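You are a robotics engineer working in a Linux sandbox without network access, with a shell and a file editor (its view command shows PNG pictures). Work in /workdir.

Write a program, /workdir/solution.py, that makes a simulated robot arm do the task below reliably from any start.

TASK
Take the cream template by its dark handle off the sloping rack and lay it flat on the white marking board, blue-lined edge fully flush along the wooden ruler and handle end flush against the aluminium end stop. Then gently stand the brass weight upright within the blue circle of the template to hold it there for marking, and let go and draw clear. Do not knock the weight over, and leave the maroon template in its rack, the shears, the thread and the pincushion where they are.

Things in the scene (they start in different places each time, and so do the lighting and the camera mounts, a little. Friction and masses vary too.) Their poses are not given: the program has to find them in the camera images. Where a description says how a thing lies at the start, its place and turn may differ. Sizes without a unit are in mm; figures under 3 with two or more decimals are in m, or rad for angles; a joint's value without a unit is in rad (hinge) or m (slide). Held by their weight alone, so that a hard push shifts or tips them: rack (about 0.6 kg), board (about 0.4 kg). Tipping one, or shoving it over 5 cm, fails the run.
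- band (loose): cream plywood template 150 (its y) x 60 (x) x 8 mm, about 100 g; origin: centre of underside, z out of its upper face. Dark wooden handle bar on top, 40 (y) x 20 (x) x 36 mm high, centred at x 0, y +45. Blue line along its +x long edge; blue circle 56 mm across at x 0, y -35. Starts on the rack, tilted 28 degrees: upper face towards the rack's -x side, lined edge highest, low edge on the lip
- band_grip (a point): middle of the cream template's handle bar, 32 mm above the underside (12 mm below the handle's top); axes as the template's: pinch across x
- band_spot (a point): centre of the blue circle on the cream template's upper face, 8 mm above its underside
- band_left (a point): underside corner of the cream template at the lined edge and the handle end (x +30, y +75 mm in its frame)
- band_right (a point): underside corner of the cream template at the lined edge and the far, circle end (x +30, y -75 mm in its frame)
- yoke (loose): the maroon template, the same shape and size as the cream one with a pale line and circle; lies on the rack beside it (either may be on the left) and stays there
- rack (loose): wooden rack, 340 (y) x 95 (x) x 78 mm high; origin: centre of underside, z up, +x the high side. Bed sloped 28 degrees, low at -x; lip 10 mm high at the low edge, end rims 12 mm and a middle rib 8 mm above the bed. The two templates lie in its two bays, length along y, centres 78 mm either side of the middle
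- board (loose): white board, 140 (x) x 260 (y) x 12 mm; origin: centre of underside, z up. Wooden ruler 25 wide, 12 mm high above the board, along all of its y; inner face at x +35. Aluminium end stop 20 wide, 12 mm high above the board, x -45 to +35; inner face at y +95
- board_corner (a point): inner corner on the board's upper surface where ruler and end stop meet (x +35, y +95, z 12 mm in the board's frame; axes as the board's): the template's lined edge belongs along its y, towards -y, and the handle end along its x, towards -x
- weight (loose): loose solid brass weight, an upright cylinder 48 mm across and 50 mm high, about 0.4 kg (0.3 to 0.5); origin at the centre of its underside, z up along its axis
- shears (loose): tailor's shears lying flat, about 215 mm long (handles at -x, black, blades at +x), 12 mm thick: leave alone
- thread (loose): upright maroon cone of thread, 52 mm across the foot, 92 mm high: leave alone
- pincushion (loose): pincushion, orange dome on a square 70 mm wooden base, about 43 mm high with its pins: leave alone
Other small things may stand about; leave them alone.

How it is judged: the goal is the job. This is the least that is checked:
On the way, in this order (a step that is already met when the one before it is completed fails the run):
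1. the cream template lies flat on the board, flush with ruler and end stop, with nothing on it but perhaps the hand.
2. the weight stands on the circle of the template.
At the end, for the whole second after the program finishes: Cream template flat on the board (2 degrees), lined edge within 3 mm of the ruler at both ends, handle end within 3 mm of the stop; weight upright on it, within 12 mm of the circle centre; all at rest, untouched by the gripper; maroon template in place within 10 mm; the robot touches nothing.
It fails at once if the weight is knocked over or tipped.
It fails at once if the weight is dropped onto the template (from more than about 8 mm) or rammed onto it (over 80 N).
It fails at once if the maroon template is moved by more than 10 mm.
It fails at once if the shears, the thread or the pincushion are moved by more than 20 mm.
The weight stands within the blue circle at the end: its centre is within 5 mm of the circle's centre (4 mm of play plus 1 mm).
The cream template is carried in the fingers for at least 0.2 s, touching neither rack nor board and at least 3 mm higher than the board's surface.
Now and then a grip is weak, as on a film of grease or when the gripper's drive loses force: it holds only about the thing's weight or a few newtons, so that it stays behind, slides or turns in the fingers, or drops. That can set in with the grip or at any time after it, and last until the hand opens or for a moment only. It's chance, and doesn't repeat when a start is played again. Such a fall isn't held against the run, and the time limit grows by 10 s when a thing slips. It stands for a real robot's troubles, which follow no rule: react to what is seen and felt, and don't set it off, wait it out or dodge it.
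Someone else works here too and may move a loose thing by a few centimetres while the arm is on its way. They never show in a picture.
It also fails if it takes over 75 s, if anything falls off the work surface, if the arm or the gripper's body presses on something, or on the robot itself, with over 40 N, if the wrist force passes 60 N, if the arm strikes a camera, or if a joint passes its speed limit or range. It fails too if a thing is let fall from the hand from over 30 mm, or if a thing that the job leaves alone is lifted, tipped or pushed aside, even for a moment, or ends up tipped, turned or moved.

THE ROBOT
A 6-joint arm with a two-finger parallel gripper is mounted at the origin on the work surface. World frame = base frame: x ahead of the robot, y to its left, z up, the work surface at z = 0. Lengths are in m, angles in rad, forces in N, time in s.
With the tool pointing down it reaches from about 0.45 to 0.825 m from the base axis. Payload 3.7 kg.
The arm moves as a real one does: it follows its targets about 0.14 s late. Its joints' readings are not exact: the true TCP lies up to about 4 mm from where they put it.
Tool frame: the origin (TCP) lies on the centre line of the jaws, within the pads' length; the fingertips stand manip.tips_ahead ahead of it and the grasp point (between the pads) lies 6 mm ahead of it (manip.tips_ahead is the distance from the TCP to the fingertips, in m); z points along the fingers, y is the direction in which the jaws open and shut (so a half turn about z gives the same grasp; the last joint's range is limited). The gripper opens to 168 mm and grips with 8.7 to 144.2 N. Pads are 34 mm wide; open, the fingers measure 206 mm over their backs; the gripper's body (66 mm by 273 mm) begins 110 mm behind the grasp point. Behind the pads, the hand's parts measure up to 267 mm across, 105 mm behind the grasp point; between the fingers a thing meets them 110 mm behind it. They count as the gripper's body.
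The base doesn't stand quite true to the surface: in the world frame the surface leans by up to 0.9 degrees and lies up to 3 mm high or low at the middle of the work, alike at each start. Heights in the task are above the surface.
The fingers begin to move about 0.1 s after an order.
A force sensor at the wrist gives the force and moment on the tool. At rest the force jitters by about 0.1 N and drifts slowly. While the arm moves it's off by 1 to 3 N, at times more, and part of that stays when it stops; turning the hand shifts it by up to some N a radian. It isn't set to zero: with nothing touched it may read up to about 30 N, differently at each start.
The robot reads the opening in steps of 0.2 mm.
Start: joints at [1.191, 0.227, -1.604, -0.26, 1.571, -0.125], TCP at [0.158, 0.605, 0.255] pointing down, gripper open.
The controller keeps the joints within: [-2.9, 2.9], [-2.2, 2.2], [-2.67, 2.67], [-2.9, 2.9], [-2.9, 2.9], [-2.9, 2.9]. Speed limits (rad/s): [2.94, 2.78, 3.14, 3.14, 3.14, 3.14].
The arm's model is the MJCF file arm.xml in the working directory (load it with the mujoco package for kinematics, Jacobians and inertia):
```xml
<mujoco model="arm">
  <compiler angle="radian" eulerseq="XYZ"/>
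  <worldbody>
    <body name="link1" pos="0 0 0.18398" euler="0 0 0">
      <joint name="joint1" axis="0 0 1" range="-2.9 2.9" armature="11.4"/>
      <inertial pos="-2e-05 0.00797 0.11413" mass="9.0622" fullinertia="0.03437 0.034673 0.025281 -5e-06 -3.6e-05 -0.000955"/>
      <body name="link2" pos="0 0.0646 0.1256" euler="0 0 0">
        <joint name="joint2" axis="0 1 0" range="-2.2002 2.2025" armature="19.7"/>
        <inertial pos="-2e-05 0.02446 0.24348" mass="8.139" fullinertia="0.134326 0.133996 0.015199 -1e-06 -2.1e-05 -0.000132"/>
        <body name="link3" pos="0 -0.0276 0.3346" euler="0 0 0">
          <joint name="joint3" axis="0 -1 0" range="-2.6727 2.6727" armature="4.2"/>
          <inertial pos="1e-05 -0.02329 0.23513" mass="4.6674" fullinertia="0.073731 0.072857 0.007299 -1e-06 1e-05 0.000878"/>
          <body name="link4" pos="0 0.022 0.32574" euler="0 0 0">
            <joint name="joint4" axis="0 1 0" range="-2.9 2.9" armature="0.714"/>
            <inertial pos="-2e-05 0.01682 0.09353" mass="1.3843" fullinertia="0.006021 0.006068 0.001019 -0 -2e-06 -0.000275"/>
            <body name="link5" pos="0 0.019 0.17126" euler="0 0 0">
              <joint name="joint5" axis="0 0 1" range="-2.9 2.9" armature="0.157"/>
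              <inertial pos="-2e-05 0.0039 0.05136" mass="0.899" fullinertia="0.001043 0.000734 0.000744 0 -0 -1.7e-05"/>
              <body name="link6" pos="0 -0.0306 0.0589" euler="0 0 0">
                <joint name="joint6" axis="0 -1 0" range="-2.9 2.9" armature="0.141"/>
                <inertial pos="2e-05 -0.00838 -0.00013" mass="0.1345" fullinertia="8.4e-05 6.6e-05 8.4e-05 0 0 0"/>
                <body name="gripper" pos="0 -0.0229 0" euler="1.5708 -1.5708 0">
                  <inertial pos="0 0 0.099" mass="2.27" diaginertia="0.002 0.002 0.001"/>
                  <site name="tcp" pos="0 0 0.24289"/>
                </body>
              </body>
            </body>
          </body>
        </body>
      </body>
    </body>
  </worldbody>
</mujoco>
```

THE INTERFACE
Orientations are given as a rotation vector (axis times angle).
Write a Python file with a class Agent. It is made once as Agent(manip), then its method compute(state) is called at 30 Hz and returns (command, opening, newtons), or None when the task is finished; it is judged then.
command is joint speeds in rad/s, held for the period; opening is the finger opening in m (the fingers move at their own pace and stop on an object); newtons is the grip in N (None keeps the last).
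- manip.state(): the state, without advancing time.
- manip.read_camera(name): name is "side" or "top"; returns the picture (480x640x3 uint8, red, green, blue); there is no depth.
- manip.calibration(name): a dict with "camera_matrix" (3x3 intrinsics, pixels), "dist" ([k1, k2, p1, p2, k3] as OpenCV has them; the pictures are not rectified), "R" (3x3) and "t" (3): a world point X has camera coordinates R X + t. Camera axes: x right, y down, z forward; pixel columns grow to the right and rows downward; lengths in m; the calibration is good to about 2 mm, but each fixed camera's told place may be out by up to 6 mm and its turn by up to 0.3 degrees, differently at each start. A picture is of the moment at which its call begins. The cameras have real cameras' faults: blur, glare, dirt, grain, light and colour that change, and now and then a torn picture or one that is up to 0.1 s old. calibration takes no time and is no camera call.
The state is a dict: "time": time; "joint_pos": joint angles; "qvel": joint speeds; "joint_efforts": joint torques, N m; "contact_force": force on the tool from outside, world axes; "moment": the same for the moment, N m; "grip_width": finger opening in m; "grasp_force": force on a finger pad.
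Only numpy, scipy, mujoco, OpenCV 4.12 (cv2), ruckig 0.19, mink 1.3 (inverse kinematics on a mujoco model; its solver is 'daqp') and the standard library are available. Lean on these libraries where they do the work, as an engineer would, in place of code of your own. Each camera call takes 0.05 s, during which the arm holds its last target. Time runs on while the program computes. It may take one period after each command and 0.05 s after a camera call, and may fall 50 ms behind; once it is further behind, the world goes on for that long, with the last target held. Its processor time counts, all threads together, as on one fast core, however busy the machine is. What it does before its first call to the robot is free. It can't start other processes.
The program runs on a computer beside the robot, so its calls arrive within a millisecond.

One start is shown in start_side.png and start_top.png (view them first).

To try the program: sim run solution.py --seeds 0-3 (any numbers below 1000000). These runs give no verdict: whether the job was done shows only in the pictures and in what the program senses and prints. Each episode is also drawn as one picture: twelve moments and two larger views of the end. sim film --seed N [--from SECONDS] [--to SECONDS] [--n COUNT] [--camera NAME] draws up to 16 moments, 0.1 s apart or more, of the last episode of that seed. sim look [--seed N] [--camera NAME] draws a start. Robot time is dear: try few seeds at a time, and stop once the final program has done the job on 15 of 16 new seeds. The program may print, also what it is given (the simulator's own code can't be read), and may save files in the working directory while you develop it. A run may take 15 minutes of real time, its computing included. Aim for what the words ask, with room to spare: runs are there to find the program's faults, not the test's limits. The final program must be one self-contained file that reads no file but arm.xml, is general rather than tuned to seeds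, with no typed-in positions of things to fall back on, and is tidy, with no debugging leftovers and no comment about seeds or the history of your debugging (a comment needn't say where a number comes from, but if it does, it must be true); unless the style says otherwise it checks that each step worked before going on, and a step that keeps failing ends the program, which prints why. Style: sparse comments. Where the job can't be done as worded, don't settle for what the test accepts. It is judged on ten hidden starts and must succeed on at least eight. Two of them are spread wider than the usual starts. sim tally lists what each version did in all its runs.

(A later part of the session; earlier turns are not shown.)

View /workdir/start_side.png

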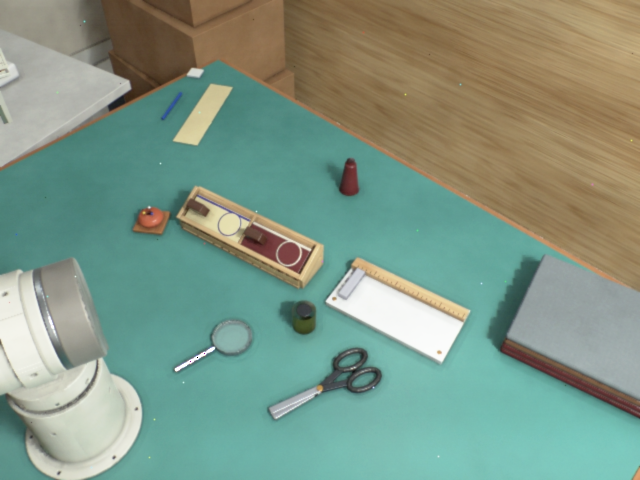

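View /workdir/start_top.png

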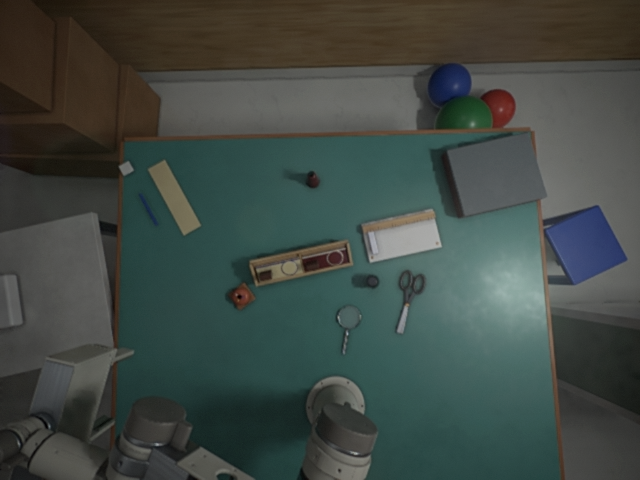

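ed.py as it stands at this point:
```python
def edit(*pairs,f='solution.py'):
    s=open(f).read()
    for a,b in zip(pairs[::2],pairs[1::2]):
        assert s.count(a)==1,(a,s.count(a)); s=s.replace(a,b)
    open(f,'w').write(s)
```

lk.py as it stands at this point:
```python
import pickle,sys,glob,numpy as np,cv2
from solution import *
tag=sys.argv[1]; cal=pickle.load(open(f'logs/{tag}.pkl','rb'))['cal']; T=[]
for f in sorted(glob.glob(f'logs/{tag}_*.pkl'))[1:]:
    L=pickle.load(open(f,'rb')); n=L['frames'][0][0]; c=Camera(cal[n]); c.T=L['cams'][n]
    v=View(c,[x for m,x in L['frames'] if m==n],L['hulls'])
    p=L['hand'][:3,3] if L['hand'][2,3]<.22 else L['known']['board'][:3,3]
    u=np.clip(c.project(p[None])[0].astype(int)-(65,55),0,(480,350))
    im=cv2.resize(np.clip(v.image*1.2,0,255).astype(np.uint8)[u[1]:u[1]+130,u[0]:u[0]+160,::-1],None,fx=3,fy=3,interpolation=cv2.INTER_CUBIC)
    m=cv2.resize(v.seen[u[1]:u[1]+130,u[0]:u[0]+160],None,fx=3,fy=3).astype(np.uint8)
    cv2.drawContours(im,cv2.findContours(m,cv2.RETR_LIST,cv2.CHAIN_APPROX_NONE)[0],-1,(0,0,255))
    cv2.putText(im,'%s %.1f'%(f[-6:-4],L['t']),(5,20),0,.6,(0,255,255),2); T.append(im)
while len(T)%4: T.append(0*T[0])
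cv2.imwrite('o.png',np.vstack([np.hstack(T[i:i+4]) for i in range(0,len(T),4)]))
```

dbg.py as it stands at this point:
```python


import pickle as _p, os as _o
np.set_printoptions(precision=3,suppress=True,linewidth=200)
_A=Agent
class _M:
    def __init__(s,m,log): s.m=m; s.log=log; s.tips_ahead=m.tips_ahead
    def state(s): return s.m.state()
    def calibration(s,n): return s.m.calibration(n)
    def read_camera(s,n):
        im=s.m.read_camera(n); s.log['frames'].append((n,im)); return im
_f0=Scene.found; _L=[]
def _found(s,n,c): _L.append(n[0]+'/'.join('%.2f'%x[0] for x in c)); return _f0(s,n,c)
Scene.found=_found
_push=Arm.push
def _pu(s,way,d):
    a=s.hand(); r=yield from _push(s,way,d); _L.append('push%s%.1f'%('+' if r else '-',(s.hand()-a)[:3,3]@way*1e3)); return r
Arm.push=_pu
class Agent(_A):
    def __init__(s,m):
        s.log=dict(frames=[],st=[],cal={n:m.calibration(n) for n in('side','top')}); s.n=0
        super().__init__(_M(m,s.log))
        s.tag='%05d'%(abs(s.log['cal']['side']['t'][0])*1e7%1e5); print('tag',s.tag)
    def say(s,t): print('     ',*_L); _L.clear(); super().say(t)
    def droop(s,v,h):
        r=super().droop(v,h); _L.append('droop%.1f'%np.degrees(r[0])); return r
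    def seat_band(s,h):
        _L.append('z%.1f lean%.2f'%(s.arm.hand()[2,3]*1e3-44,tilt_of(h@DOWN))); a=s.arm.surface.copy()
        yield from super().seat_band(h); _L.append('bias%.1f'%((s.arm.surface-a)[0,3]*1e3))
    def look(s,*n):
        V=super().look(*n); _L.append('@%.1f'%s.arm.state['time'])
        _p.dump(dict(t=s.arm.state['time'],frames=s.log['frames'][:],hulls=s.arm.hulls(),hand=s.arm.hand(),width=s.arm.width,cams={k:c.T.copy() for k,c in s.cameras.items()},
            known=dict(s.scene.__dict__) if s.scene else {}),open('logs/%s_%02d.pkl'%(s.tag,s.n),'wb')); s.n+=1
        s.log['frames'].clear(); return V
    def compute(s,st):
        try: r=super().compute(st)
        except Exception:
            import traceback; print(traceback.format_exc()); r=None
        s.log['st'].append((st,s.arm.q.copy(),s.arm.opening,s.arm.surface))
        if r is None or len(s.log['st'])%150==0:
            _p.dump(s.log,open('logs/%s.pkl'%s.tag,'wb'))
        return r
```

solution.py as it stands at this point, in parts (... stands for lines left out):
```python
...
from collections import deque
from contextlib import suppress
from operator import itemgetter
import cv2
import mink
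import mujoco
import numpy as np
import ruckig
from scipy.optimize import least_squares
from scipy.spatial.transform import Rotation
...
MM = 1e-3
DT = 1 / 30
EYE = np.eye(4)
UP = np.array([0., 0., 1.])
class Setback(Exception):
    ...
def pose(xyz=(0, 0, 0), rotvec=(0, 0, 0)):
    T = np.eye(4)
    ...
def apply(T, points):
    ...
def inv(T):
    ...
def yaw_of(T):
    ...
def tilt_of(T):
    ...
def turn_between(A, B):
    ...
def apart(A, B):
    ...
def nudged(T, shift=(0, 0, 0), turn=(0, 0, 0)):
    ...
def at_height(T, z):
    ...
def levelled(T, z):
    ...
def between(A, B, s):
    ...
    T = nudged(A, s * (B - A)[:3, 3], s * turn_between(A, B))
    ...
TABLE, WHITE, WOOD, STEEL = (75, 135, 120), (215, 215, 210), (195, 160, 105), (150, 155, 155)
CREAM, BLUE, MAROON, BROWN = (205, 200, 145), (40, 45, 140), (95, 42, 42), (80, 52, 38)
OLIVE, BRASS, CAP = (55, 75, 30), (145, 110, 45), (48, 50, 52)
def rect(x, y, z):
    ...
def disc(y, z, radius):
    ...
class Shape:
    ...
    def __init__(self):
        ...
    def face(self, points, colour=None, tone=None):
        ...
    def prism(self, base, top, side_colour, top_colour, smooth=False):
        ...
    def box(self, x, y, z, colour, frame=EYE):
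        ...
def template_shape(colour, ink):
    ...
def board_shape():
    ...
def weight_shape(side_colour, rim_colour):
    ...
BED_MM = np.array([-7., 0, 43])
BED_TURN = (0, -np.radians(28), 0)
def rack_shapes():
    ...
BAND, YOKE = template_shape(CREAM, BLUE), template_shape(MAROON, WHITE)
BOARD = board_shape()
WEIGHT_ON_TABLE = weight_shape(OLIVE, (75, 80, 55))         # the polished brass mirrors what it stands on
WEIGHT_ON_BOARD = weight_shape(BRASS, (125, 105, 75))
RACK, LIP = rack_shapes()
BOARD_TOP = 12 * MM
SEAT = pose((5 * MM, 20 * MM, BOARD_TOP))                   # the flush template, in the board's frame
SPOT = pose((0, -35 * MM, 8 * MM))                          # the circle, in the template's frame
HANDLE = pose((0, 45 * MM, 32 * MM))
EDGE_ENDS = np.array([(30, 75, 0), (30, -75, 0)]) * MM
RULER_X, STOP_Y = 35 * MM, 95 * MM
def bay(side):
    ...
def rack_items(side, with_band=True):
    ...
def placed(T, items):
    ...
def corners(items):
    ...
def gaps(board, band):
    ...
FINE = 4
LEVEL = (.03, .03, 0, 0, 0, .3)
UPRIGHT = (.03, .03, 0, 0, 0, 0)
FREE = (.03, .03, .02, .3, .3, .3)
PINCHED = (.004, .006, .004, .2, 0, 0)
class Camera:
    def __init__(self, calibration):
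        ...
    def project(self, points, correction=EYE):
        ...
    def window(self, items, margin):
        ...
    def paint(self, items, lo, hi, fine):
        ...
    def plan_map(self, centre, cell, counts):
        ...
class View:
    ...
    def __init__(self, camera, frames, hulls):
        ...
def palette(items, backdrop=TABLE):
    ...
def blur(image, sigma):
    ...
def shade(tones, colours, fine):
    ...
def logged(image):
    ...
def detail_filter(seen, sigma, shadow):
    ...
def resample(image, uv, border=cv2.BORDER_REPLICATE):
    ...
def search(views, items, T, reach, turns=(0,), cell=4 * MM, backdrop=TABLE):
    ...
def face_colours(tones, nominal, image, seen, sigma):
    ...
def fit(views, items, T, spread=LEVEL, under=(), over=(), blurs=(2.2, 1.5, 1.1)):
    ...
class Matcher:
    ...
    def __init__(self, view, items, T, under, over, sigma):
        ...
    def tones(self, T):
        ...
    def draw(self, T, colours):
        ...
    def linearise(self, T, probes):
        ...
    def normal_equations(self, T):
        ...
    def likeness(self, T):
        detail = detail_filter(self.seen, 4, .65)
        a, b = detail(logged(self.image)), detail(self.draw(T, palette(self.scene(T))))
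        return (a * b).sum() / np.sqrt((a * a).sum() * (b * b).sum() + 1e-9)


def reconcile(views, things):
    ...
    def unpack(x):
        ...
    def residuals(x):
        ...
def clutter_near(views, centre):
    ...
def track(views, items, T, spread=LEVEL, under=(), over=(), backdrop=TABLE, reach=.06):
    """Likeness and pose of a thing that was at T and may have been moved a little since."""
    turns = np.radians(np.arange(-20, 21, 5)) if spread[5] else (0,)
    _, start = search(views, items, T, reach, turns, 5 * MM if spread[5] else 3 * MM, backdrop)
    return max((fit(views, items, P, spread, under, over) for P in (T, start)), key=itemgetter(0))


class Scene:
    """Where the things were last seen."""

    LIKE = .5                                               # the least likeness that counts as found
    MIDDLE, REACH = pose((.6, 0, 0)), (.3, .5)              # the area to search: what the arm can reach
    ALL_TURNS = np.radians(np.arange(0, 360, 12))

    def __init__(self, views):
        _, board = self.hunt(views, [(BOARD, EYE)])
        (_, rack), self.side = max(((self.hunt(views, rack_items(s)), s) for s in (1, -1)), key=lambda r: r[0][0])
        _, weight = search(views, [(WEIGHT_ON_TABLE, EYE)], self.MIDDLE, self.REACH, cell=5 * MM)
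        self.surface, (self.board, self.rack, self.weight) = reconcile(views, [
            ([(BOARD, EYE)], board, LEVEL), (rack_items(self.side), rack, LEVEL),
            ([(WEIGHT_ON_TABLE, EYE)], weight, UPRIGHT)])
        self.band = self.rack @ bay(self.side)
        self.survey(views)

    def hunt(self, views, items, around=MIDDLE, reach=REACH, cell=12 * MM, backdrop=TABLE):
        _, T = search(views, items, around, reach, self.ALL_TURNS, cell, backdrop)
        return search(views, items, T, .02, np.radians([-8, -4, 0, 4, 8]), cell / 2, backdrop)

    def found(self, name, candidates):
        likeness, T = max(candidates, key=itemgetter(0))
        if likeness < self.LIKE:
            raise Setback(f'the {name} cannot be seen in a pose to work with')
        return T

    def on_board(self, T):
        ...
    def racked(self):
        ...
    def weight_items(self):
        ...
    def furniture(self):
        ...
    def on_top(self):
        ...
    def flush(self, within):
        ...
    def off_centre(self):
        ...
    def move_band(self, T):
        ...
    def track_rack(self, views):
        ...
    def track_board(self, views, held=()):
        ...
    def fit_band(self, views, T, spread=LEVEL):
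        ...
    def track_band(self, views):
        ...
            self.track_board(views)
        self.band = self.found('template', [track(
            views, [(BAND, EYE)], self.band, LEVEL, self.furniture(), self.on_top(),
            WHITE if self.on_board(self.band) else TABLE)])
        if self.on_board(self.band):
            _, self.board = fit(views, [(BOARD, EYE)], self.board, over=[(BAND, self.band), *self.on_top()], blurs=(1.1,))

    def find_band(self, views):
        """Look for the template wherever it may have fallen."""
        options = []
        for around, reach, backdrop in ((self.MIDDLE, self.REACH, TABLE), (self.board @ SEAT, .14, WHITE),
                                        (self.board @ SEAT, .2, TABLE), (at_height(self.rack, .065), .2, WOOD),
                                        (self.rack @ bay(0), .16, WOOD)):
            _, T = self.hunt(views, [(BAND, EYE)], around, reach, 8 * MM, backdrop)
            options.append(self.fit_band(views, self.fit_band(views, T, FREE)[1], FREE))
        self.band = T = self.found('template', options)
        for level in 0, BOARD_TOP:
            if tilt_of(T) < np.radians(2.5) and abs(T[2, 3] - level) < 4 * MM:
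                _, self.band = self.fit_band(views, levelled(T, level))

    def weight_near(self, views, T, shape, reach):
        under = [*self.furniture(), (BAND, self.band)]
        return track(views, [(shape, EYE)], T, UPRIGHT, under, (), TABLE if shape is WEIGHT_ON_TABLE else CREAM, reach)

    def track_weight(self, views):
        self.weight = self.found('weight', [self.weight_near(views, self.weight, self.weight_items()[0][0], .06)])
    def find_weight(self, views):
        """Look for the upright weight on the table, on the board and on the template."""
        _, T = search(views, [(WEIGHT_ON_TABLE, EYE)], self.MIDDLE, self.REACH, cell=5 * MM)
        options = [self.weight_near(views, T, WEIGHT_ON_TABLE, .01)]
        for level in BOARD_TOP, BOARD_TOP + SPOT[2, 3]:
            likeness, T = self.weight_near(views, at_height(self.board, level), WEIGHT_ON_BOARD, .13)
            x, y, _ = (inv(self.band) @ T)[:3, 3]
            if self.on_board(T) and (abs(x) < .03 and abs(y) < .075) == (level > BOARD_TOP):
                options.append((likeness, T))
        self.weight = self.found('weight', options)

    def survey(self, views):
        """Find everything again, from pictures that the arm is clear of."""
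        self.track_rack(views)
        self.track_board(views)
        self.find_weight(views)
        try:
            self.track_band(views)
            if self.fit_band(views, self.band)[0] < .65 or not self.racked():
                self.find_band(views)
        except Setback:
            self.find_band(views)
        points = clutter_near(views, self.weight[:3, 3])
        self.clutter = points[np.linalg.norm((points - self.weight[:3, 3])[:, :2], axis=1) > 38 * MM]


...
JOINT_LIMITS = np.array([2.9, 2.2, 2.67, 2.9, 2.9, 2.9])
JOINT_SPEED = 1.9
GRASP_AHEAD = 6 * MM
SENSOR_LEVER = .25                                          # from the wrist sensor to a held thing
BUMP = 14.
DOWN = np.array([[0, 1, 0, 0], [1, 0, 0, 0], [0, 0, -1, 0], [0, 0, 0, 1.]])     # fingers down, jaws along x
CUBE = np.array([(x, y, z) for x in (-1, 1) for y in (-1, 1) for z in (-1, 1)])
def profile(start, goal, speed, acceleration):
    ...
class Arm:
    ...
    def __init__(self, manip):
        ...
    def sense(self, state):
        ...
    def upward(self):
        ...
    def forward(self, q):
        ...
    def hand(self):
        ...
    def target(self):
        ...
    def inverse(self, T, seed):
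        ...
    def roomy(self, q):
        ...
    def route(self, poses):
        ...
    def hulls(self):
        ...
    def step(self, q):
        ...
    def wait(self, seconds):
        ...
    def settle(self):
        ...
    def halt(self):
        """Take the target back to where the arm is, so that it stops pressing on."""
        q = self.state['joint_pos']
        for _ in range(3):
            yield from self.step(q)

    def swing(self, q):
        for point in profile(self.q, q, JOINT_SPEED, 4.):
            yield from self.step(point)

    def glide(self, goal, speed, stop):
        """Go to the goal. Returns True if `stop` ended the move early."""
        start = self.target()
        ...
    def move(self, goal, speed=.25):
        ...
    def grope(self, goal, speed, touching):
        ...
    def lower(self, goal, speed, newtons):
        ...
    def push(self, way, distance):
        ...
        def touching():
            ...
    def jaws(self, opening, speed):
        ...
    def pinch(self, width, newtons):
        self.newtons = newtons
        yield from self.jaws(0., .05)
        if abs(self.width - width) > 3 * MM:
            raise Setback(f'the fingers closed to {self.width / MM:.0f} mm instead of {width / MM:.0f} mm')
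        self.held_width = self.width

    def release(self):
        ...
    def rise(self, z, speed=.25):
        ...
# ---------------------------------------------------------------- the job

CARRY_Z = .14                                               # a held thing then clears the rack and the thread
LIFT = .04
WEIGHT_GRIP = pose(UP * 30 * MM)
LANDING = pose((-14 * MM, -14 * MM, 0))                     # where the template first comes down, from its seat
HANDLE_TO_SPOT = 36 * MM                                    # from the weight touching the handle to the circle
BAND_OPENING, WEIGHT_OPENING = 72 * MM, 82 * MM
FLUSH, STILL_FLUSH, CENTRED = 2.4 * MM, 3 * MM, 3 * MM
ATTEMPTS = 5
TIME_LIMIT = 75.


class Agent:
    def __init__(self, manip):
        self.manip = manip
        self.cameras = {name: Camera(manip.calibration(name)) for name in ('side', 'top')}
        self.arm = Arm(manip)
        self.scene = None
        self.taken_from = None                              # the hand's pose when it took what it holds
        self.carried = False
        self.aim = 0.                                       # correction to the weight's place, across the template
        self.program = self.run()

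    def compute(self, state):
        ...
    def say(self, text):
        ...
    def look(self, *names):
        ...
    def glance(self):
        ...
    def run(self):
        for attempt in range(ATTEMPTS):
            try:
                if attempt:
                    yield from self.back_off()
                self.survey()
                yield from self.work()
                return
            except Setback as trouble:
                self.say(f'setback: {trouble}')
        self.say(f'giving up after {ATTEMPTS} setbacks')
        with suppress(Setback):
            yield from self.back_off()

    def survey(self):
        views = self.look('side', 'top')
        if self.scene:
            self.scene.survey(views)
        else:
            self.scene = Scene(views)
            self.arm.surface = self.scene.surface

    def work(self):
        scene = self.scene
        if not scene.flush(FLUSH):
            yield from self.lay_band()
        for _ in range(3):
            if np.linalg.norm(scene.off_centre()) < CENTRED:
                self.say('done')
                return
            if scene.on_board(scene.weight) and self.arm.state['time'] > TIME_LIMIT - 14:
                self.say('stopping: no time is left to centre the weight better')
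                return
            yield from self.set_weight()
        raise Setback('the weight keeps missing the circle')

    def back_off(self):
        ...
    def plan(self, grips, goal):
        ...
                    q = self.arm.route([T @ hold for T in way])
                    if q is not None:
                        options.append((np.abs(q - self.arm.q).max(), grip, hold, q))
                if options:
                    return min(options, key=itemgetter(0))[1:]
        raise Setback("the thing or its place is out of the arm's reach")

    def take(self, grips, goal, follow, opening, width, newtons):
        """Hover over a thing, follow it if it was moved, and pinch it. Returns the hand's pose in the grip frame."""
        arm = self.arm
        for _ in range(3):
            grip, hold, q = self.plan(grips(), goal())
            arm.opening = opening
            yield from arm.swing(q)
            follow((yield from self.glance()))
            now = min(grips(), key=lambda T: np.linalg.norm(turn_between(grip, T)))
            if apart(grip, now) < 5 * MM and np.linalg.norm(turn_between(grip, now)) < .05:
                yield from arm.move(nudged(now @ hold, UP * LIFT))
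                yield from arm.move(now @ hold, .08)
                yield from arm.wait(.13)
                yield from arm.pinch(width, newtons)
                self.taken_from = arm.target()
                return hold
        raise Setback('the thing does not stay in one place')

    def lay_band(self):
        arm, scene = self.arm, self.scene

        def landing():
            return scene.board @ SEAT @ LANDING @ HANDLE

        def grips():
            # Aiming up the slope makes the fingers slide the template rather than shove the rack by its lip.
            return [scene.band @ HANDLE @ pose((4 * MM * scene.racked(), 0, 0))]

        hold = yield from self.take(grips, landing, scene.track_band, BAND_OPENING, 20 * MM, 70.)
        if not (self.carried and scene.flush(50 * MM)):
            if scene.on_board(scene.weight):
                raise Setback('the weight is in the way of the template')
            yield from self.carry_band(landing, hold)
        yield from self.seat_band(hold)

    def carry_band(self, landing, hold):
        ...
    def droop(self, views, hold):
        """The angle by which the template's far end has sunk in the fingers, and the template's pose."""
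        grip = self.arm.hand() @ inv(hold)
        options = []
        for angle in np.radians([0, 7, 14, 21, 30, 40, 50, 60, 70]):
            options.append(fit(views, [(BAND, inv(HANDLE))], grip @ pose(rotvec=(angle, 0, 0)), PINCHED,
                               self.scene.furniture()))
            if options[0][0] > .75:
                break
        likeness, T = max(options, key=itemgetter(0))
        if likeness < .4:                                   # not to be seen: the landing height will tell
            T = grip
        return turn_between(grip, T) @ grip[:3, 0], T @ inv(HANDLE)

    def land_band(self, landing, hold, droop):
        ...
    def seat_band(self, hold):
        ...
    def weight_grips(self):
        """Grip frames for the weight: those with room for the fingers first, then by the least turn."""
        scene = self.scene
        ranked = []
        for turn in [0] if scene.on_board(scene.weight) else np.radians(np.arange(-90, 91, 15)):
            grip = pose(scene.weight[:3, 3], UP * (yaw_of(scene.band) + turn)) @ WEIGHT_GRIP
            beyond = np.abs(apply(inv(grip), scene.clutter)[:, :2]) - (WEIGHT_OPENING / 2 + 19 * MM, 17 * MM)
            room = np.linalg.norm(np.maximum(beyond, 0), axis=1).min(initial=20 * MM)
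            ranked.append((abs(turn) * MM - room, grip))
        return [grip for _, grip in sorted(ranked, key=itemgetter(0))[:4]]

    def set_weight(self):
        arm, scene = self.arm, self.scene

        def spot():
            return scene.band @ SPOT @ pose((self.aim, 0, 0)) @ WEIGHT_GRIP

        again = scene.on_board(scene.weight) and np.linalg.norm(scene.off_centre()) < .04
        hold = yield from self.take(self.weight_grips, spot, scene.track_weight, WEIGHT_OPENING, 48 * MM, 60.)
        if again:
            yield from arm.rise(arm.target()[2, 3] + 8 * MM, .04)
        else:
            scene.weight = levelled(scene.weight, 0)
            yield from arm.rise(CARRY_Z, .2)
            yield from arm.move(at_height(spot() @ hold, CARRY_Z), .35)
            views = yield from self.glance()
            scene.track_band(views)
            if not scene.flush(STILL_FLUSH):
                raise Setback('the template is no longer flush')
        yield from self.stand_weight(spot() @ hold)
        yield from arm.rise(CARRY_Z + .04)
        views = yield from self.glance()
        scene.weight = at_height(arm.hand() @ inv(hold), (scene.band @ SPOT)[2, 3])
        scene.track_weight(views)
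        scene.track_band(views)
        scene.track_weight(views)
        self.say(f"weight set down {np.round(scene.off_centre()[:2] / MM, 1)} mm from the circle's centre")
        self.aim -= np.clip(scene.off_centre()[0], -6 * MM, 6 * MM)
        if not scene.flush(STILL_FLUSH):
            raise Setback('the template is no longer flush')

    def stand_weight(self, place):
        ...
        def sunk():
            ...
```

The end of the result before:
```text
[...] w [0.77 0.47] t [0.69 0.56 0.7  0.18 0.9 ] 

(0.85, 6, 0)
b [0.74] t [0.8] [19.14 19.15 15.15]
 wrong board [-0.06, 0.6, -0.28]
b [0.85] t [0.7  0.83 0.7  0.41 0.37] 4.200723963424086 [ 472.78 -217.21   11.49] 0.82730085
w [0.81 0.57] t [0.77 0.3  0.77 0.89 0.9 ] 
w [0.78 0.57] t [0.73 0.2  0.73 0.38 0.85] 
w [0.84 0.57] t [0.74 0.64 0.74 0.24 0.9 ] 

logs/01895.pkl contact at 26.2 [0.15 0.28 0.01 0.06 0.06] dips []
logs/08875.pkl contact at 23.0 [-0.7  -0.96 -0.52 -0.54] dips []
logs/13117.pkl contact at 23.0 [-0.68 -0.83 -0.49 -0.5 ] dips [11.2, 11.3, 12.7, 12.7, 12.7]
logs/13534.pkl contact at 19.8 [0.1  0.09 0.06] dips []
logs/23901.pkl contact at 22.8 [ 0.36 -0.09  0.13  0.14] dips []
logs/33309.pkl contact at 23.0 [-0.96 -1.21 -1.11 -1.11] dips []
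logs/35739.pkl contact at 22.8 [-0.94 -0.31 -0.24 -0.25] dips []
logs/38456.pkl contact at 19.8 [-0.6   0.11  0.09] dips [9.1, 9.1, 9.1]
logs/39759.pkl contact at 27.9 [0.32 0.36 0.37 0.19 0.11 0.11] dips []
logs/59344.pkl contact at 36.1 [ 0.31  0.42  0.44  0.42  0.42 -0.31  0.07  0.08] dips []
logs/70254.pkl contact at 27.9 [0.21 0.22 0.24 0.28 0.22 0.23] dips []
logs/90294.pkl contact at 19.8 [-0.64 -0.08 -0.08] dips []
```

```bash
cd /workdir; python - <<'E'
from ed import edit
s=open('solution.py').read()
a=s.index("    def find_band(self"); b=s.index("    def weight_near(")
s=s[:a]+'''    def lying_band(self, views, T):
        """Likeness and pose of a template near T that may lie at any slant, but more likely lies flat."""
        likeness, T = self.fit_band(views, self.fit_band(views, T, FREE)[1], FREE)
        level = BOARD_TOP if self.on_board(T) else 0
        if tilt_of(T) < np.radians(8) and abs(T[2, 3] - level) < 8 * MM:
            flat = self.fit_band(views, levelled(T, level))
            if flat[0] > likeness - .03:
                return flat
        return likeness, T

    def find_band(self, views):
        """Look for the template where it was and, failing that, wherever it may have fallen."""
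        with suppress(Setback):
            self.track_band(views)
        options = [self.fit_band(views, self.band) if self.racked() else self.lying_band(views, self.band)]
        for around, reach, backdrop in ((self.board @ SEAT, .14, WHITE), (self.MIDDLE, self.REACH, TABLE),
                                        (self.rack @ bay(0), .16, WOOD), (at_height(self.rack, .065), .2, WOOD),
                                        (self.board @ SEAT, .2, TABLE)):
            if options[-1][0] > .78:
                break
            _, T = self.hunt(views, [(BAND, EYE)], around, reach, 8 * MM, backdrop)
            options.append(self.lying_band(views, T))
        self.band = self.found('template', options, .62)

'''+s[b:]
a=s.index("        try:\n            self.track_band(views)"); b=s.index("        points = clutter_near")
s=s[:a]+'''        self.find_band(views)
        self.map_clutter(views)

    def map_clutter(self, views):
'''+s[b:]
open('solution.py','w').write(s)
edit("    LIKE = .5                                               # the least likeness that counts as found\n","",
"def found(self, name, candidates):","def found(self, name, candidates, least=.42):","if likeness < self.LIKE:","if likeness < least:",
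"self.weight = self.found('weight', options)","self.weight = self.found('weight', options, .5)",
"detail_filter(self.seen, 4, .65)","detail_filter(self.seen, 4, .85)",
"""        self.band = self.rack @ bay(self.side)
        self.survey(views)
""","""        self.band = self.rack @ bay(self.side)
        for name, items, T in (('board', [(BOARD, EYE)], self.board), ('rack', rack_items(self.side), self.rack),
                               ('weight', self.weight_items(), self.weight)):
            self.found(name, [fit(views, items, T, UPRIGHT, blurs=(1.1,))], .5)
        self.map_clutter(views)
""",
"""        self.cameras = {name: Camera(manip.calibration(name)) for name in ('side', 'top')}
        self.arm = Arm(manip)
        self.scene = None
""","""        self.arm = Arm(manip)
        self.cameras = self.scene = None
""",
"""        views = self.look('side', 'top')
        if self.scene:
            self.scene.survey(views)
        else:
            self.scene = Scene(views)
""","""        if self.scene:
            self.scene.survey(self.look('side', 'top'))
        else:
            self.cameras = {name: Camera(self.manip.calibration(name)) for name in ('side', 'top')}
            self.scene = Scene(self.look('side', 'top'))
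""",
"pose((4 * MM * scene.racked()","pose((6 * MM * scene.racked()",
"BAND_OPENING, WEIGHT_OPENING = 72 * MM, 82 * MM","OPENING = 84 * MM",
"follow, opening, width","follow, width","arm.opening = opening\n            yield from arm.swing","arm.opening = OPENING\n            yield from arm.swing","BAND_OPENING, 20","20","WEIGHT_OPENING, 48","48","WEIGHT_OPENING / 2","OPENING / 2",
"""        yield from self.jaws(0., .05)
        if abs(self.width - width) > 3 * MM:
            raise Setback(f'the fingers closed to {self.width / MM:.0f} mm instead of {width / MM:.0f} mm')
        self.held_width = self.width
""","""        for _ in range(3):
            yield from self.jaws(0., .06)
            if abs(self.width - width) > 3 * MM:
                raise Setback(f'the fingers closed to {self.width / MM:.0f} mm instead of {width / MM:.0f} mm')
            if self.state['grasp_force'] > newtons / 2:
                self.held_width = self.width
                return
            yield from self.release()
        raise Setback('the grip stays weak')
""",
"if options[0][0] > .75:","if options[-1][0] > .8:",
"""        for attempt in range(ATTEMPTS):
            try:
                if attempt:
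                    yield from self.back_off()
                self.survey()
                yield from self.work()
                return
            except Setback as trouble:
                self.say(f'setback: {trouble}')
        self.say(f'giving up after {ATTEMPTS} setbacks')
        with suppress(Setback):
            yield from self.back_off()
""","""        for attempt in range(ATTEMPTS):
            try:
                if attempt:
                    yield from self.back_off()
                self.survey()
                yield from self.work()
                return
            except Setback as trouble:
                self.say(f'setback: {trouble}')
            if self.too_late():
                break
        self.say('giving up: ' + ('no time is left' if self.too_late() else f'{ATTEMPTS} setbacks'))
        if self.arm.held_width or self.arm.target()[2, 3] < CARRY_Z - MM:
            with suppress(Setback):
                yield from self.back_off()

    def too_late(self):
        \"\"\"Whether the weight is already on the board and there is no time left to mend anything.\"\"\"
        return self.scene and self.scene.on_board(self.scene.weight) and self.arm.state['time'] > TIME_LIMIT - 17
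""",
"if scene.on_board(scene.weight) and self.arm.state['time'] > TIME_LIMIT - 14:\n                self.say('stopping: no time is left to centre the weight better')\n                return",
"if self.too_late():\n                raise Setback('the weight is off the centre of the circle')")
edit("def _found(s,n,c): _L.append(n[0]+'/'.join('%.2f'%x[0] for x in c)); return _f0(s,n,c)","def _found(s,n,c,*a): _L.append(n[0]+'/'.join('%.2f'%x[0] for x in c)); return _f0(s,n,c,*a)",f='dbg.py')
E
cat > fault.py <<'E'

_B=Agent
class Agent(_B):
    t0=None; done=False
    def compute(s,st):
        r=super().compute(st)
        if r is None or s.done: return r
        hw=s.arm.held_width
        if s.t0 is None and hw and COND: s.t0=st['time']; print('FAULT at',s.t0,s.arm.hand()[:3,3]); s.w=hw
        if s.t0 is not None:
            if st['time']-s.t0>HOLD: s.done=True
            else: return r[0],s.w+.003,r[2]
        return r
E
mk(){ cat solution.py dbg.py > $1; echo "HOLD=$3" >> $1; sed "s/COND/$2/" fault.py >> $1; }
D="np.linalg.norm((s.arm.hand()-s.taken_from)[:2,3])"
mk fa.py "hw<.03 and $D>.13" .3
mk fb.py "hw<.03 and s.arm.hand()[2,3]>.125" .3
mk fc.py "hw>.03 and $D>.06" .3
mk fd.py "hw>.03 and $D>.005 and s.arm.hand()[2,3]<.06" .1
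(sim run fa.py --seeds 20 > a.txt & sim run fb.py --seeds 21 > b.txt & sim run fc.py --seeds 22 > c.txt & sim run fd.py --seeds 17 > d.txt & wait); cat a.txt b.txt c.txt d.txt
```

```text
seed 20: ran (54.88 s, 5.61 s of it while the program computed)
  peaks (forces smoothed over 0.04 s; joint_speed as a share of its limit): {'wrist_N': 8.85, 'joint_speed': 0.67}; upsets: ['board was moved 26 mm at 3.8 s']
  printed:
    tag 88420
    FAULT at 11.0667 [0.57  0.134 0.14 ]
          @0.0 b0.94 r0.89 w0.62 @4.6 r0.89 t0.86 @9.2 droop1.7
     11.6 s: setback: the thing slipped out of the fingers
          @14.7 r0.83 b0.89 w0.64/0.46 r0.83 t0.61 t0.63/0.91 @18.2 b0.94 t0.91 @22.6 droop-0.1 @24.4 droop-0.8 b0.92 z0.7 lean0.00 @28.4 b0.91 t0.93 push+6.9 push+4.2 @35.9 b0.95 t0.94
     35.9 s: template laid; gaps at the ruler and the stop [-0.2  0.1  0.8] mm
          bias2.0 @37.8 w0.80 @43.3 b0.90 t0.92 push+14.3 @53.0 w0.91 b0.93 t0.91 w0.92
     53.0 s: weight set down [0.2 1.1] mm from the circle's centre
         
     53.0 s: done
seed 20 drawn, picture: /workdir/pics/film_30_20.png
1 run
seed 21: stopped at 21.44 s: the force at the wrist passed 60 N (21.44 s, 5.6 s of it while the program computed)
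  peaks (forces smoothed over 0.04 s; joint_speed as a share of its limit): {'wrist_N': 60.29, 'joint_speed': 0.67}
  printed:
    tag 08630
    FAULT at 10.7667 [ 0.449 -0.339  0.126]
          @0.0 b0.93 r0.76 w0.61 @4.6 r0.83 t0.86 @5.5 r0.83 t0.86 @10.0 droop-1.6
     11.3 s: setback: the thing slipped out of the fingers
seed 21 drawn, picture: /workdir/pics/film_31_21.png
1 run
seed 22: ran (53.47 s, 5.02 s of it while the program computed)
  peaks (forces smoothed over 0.04 s; joint_speed as a share of its limit): {'wrist_N': 9.57, 'joint_speed': 0.66}
  printed:
    tag 26971
          @0.0 b0.88 r0.87 w0.74 @4.9 r0.91 t0.88 @9.6 droop3.1 @12.7 droop1.6 b0.81 z1.4 lean0.00 @16.7 b0.81 t0.87 push+7.2 push+5.1 @24.4 b0.84 t0.85
     24.4 s: template laid; gaps at the ruler and the stop [ 0.2 -0.3  1. ] mm
    FAULT at 30.3583 [0.515 0.055 0.141]
          bias3.1 @26.0 w0.89
     30.9 s: setback: the thing slipped out of the fingers
          @34.3 r0.86 b0.87 w0.71/0.54 b0.87 t0.84 t0.83 @36.9 w0.85 @42.0 b0.80 t0.86 push+13.3 @51.6 w0.80 b0.81 t0.83 w0.80
     51.6 s: weight set down [1.3 0.4] mm from the circle's centre
         
     51.6 s: done
seed 22 drawn, picture: /workdir/pics/film_32_22.png
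1 run
seed 17: ran (53.33 s, 2.76 s of it while the program computed)
  peaks (forces smoothed over 0.04 s; joint_speed as a share of its limit): {'wrist_N': 9.59, 'joint_speed': 0.66}
  printed:
    tag 13117
          @0.0 b0.85 r0.88 w0.70 @3.1 r0.89 t0.87 @7.7 droop0.5 @10.7 droop2.1 b0.77 z3.8 lean0.00 @14.4 b0.60 t0.82 push+6.5 push+4.2 @22.1 b0.79 t0.70
     22.1 s: template laid; gaps at the ruler and the stop [1.  0.7 0.8] mm
    FAULT at 31.6167 [ 0.497 -0.212  0.06 ]
          bias6.9 @23.7 w0.85 @28.9 b0.70 t0.78 push+11.5 @39.0 w0.86 b0.76 t0.76 w0.85
     39.0 s: weight set down [ 3.5 -0.3] mm from the circle's centre
          @40.2 w0.84 push+12.3 @51.6 w0.82 b0.75 t0.73 w0.82
     51.6 s: weight set down [-1.3 -1.5] mm from the circle's centre
         
     51.6 s: done
seed 17 drawn, picture: /workdir/pics/film_29_17.png
1 run
```

View /workdir/pics/film_31_21.png

```bash
cd /workdir; python lk.py 08630; cp o.png o1.png; python lk.py 13117; python plot.py 13117 29 39 p1.png; ls logs/13117*; sim film --seed 21 --from 10.5 --to 21.4 --n 12
```

View /workdir/o1.png

View /workdir/o.png

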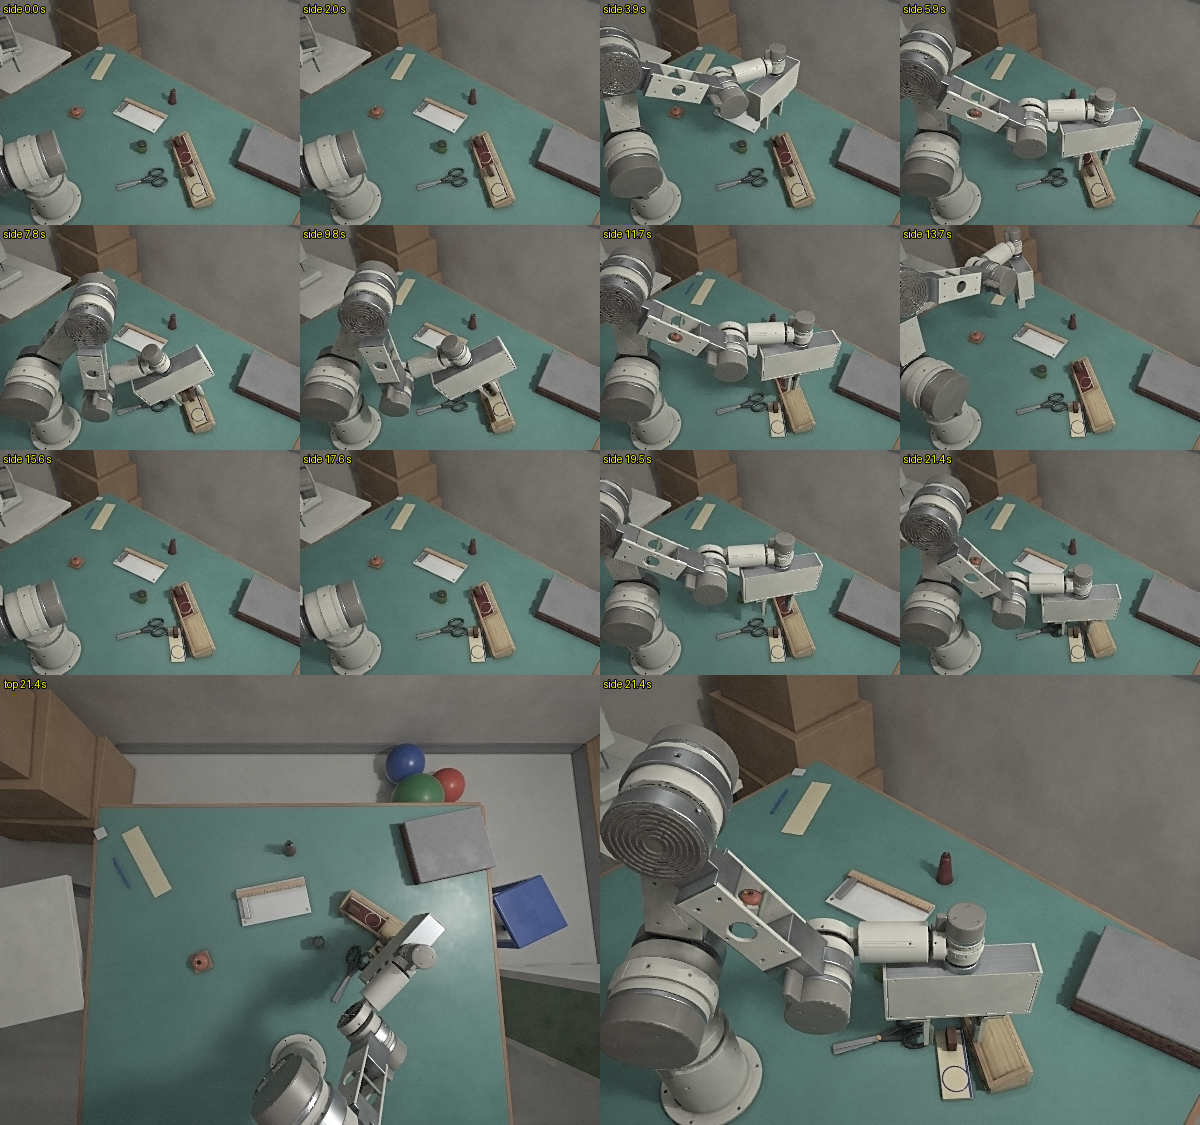

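```text
logs/13117.pkl
logs/13117_00.pkl
logs/13117_01.pkl
logs/13117_02.pkl
logs/13117_03.pkl
logs/13117_04.pkl
logs/13117_05.pkl
logs/13117_06.pkl
logs/13117_07.pkl
logs/13117_08.pkl
logs/13117_09.pkl
logs/13117_10.pkl
logs/13117_11.pkl
logs/13117_12.pkl
logs/13117_13.pkl
logs/13117_14.pkl
logs/13117_15.pkl
logs/13117_16.pkl
logs/13117_17.pkl
logs/13117_18.pkl
logs/13117_19.pkl
picture: /workdir/pics/part_0_21.png
```

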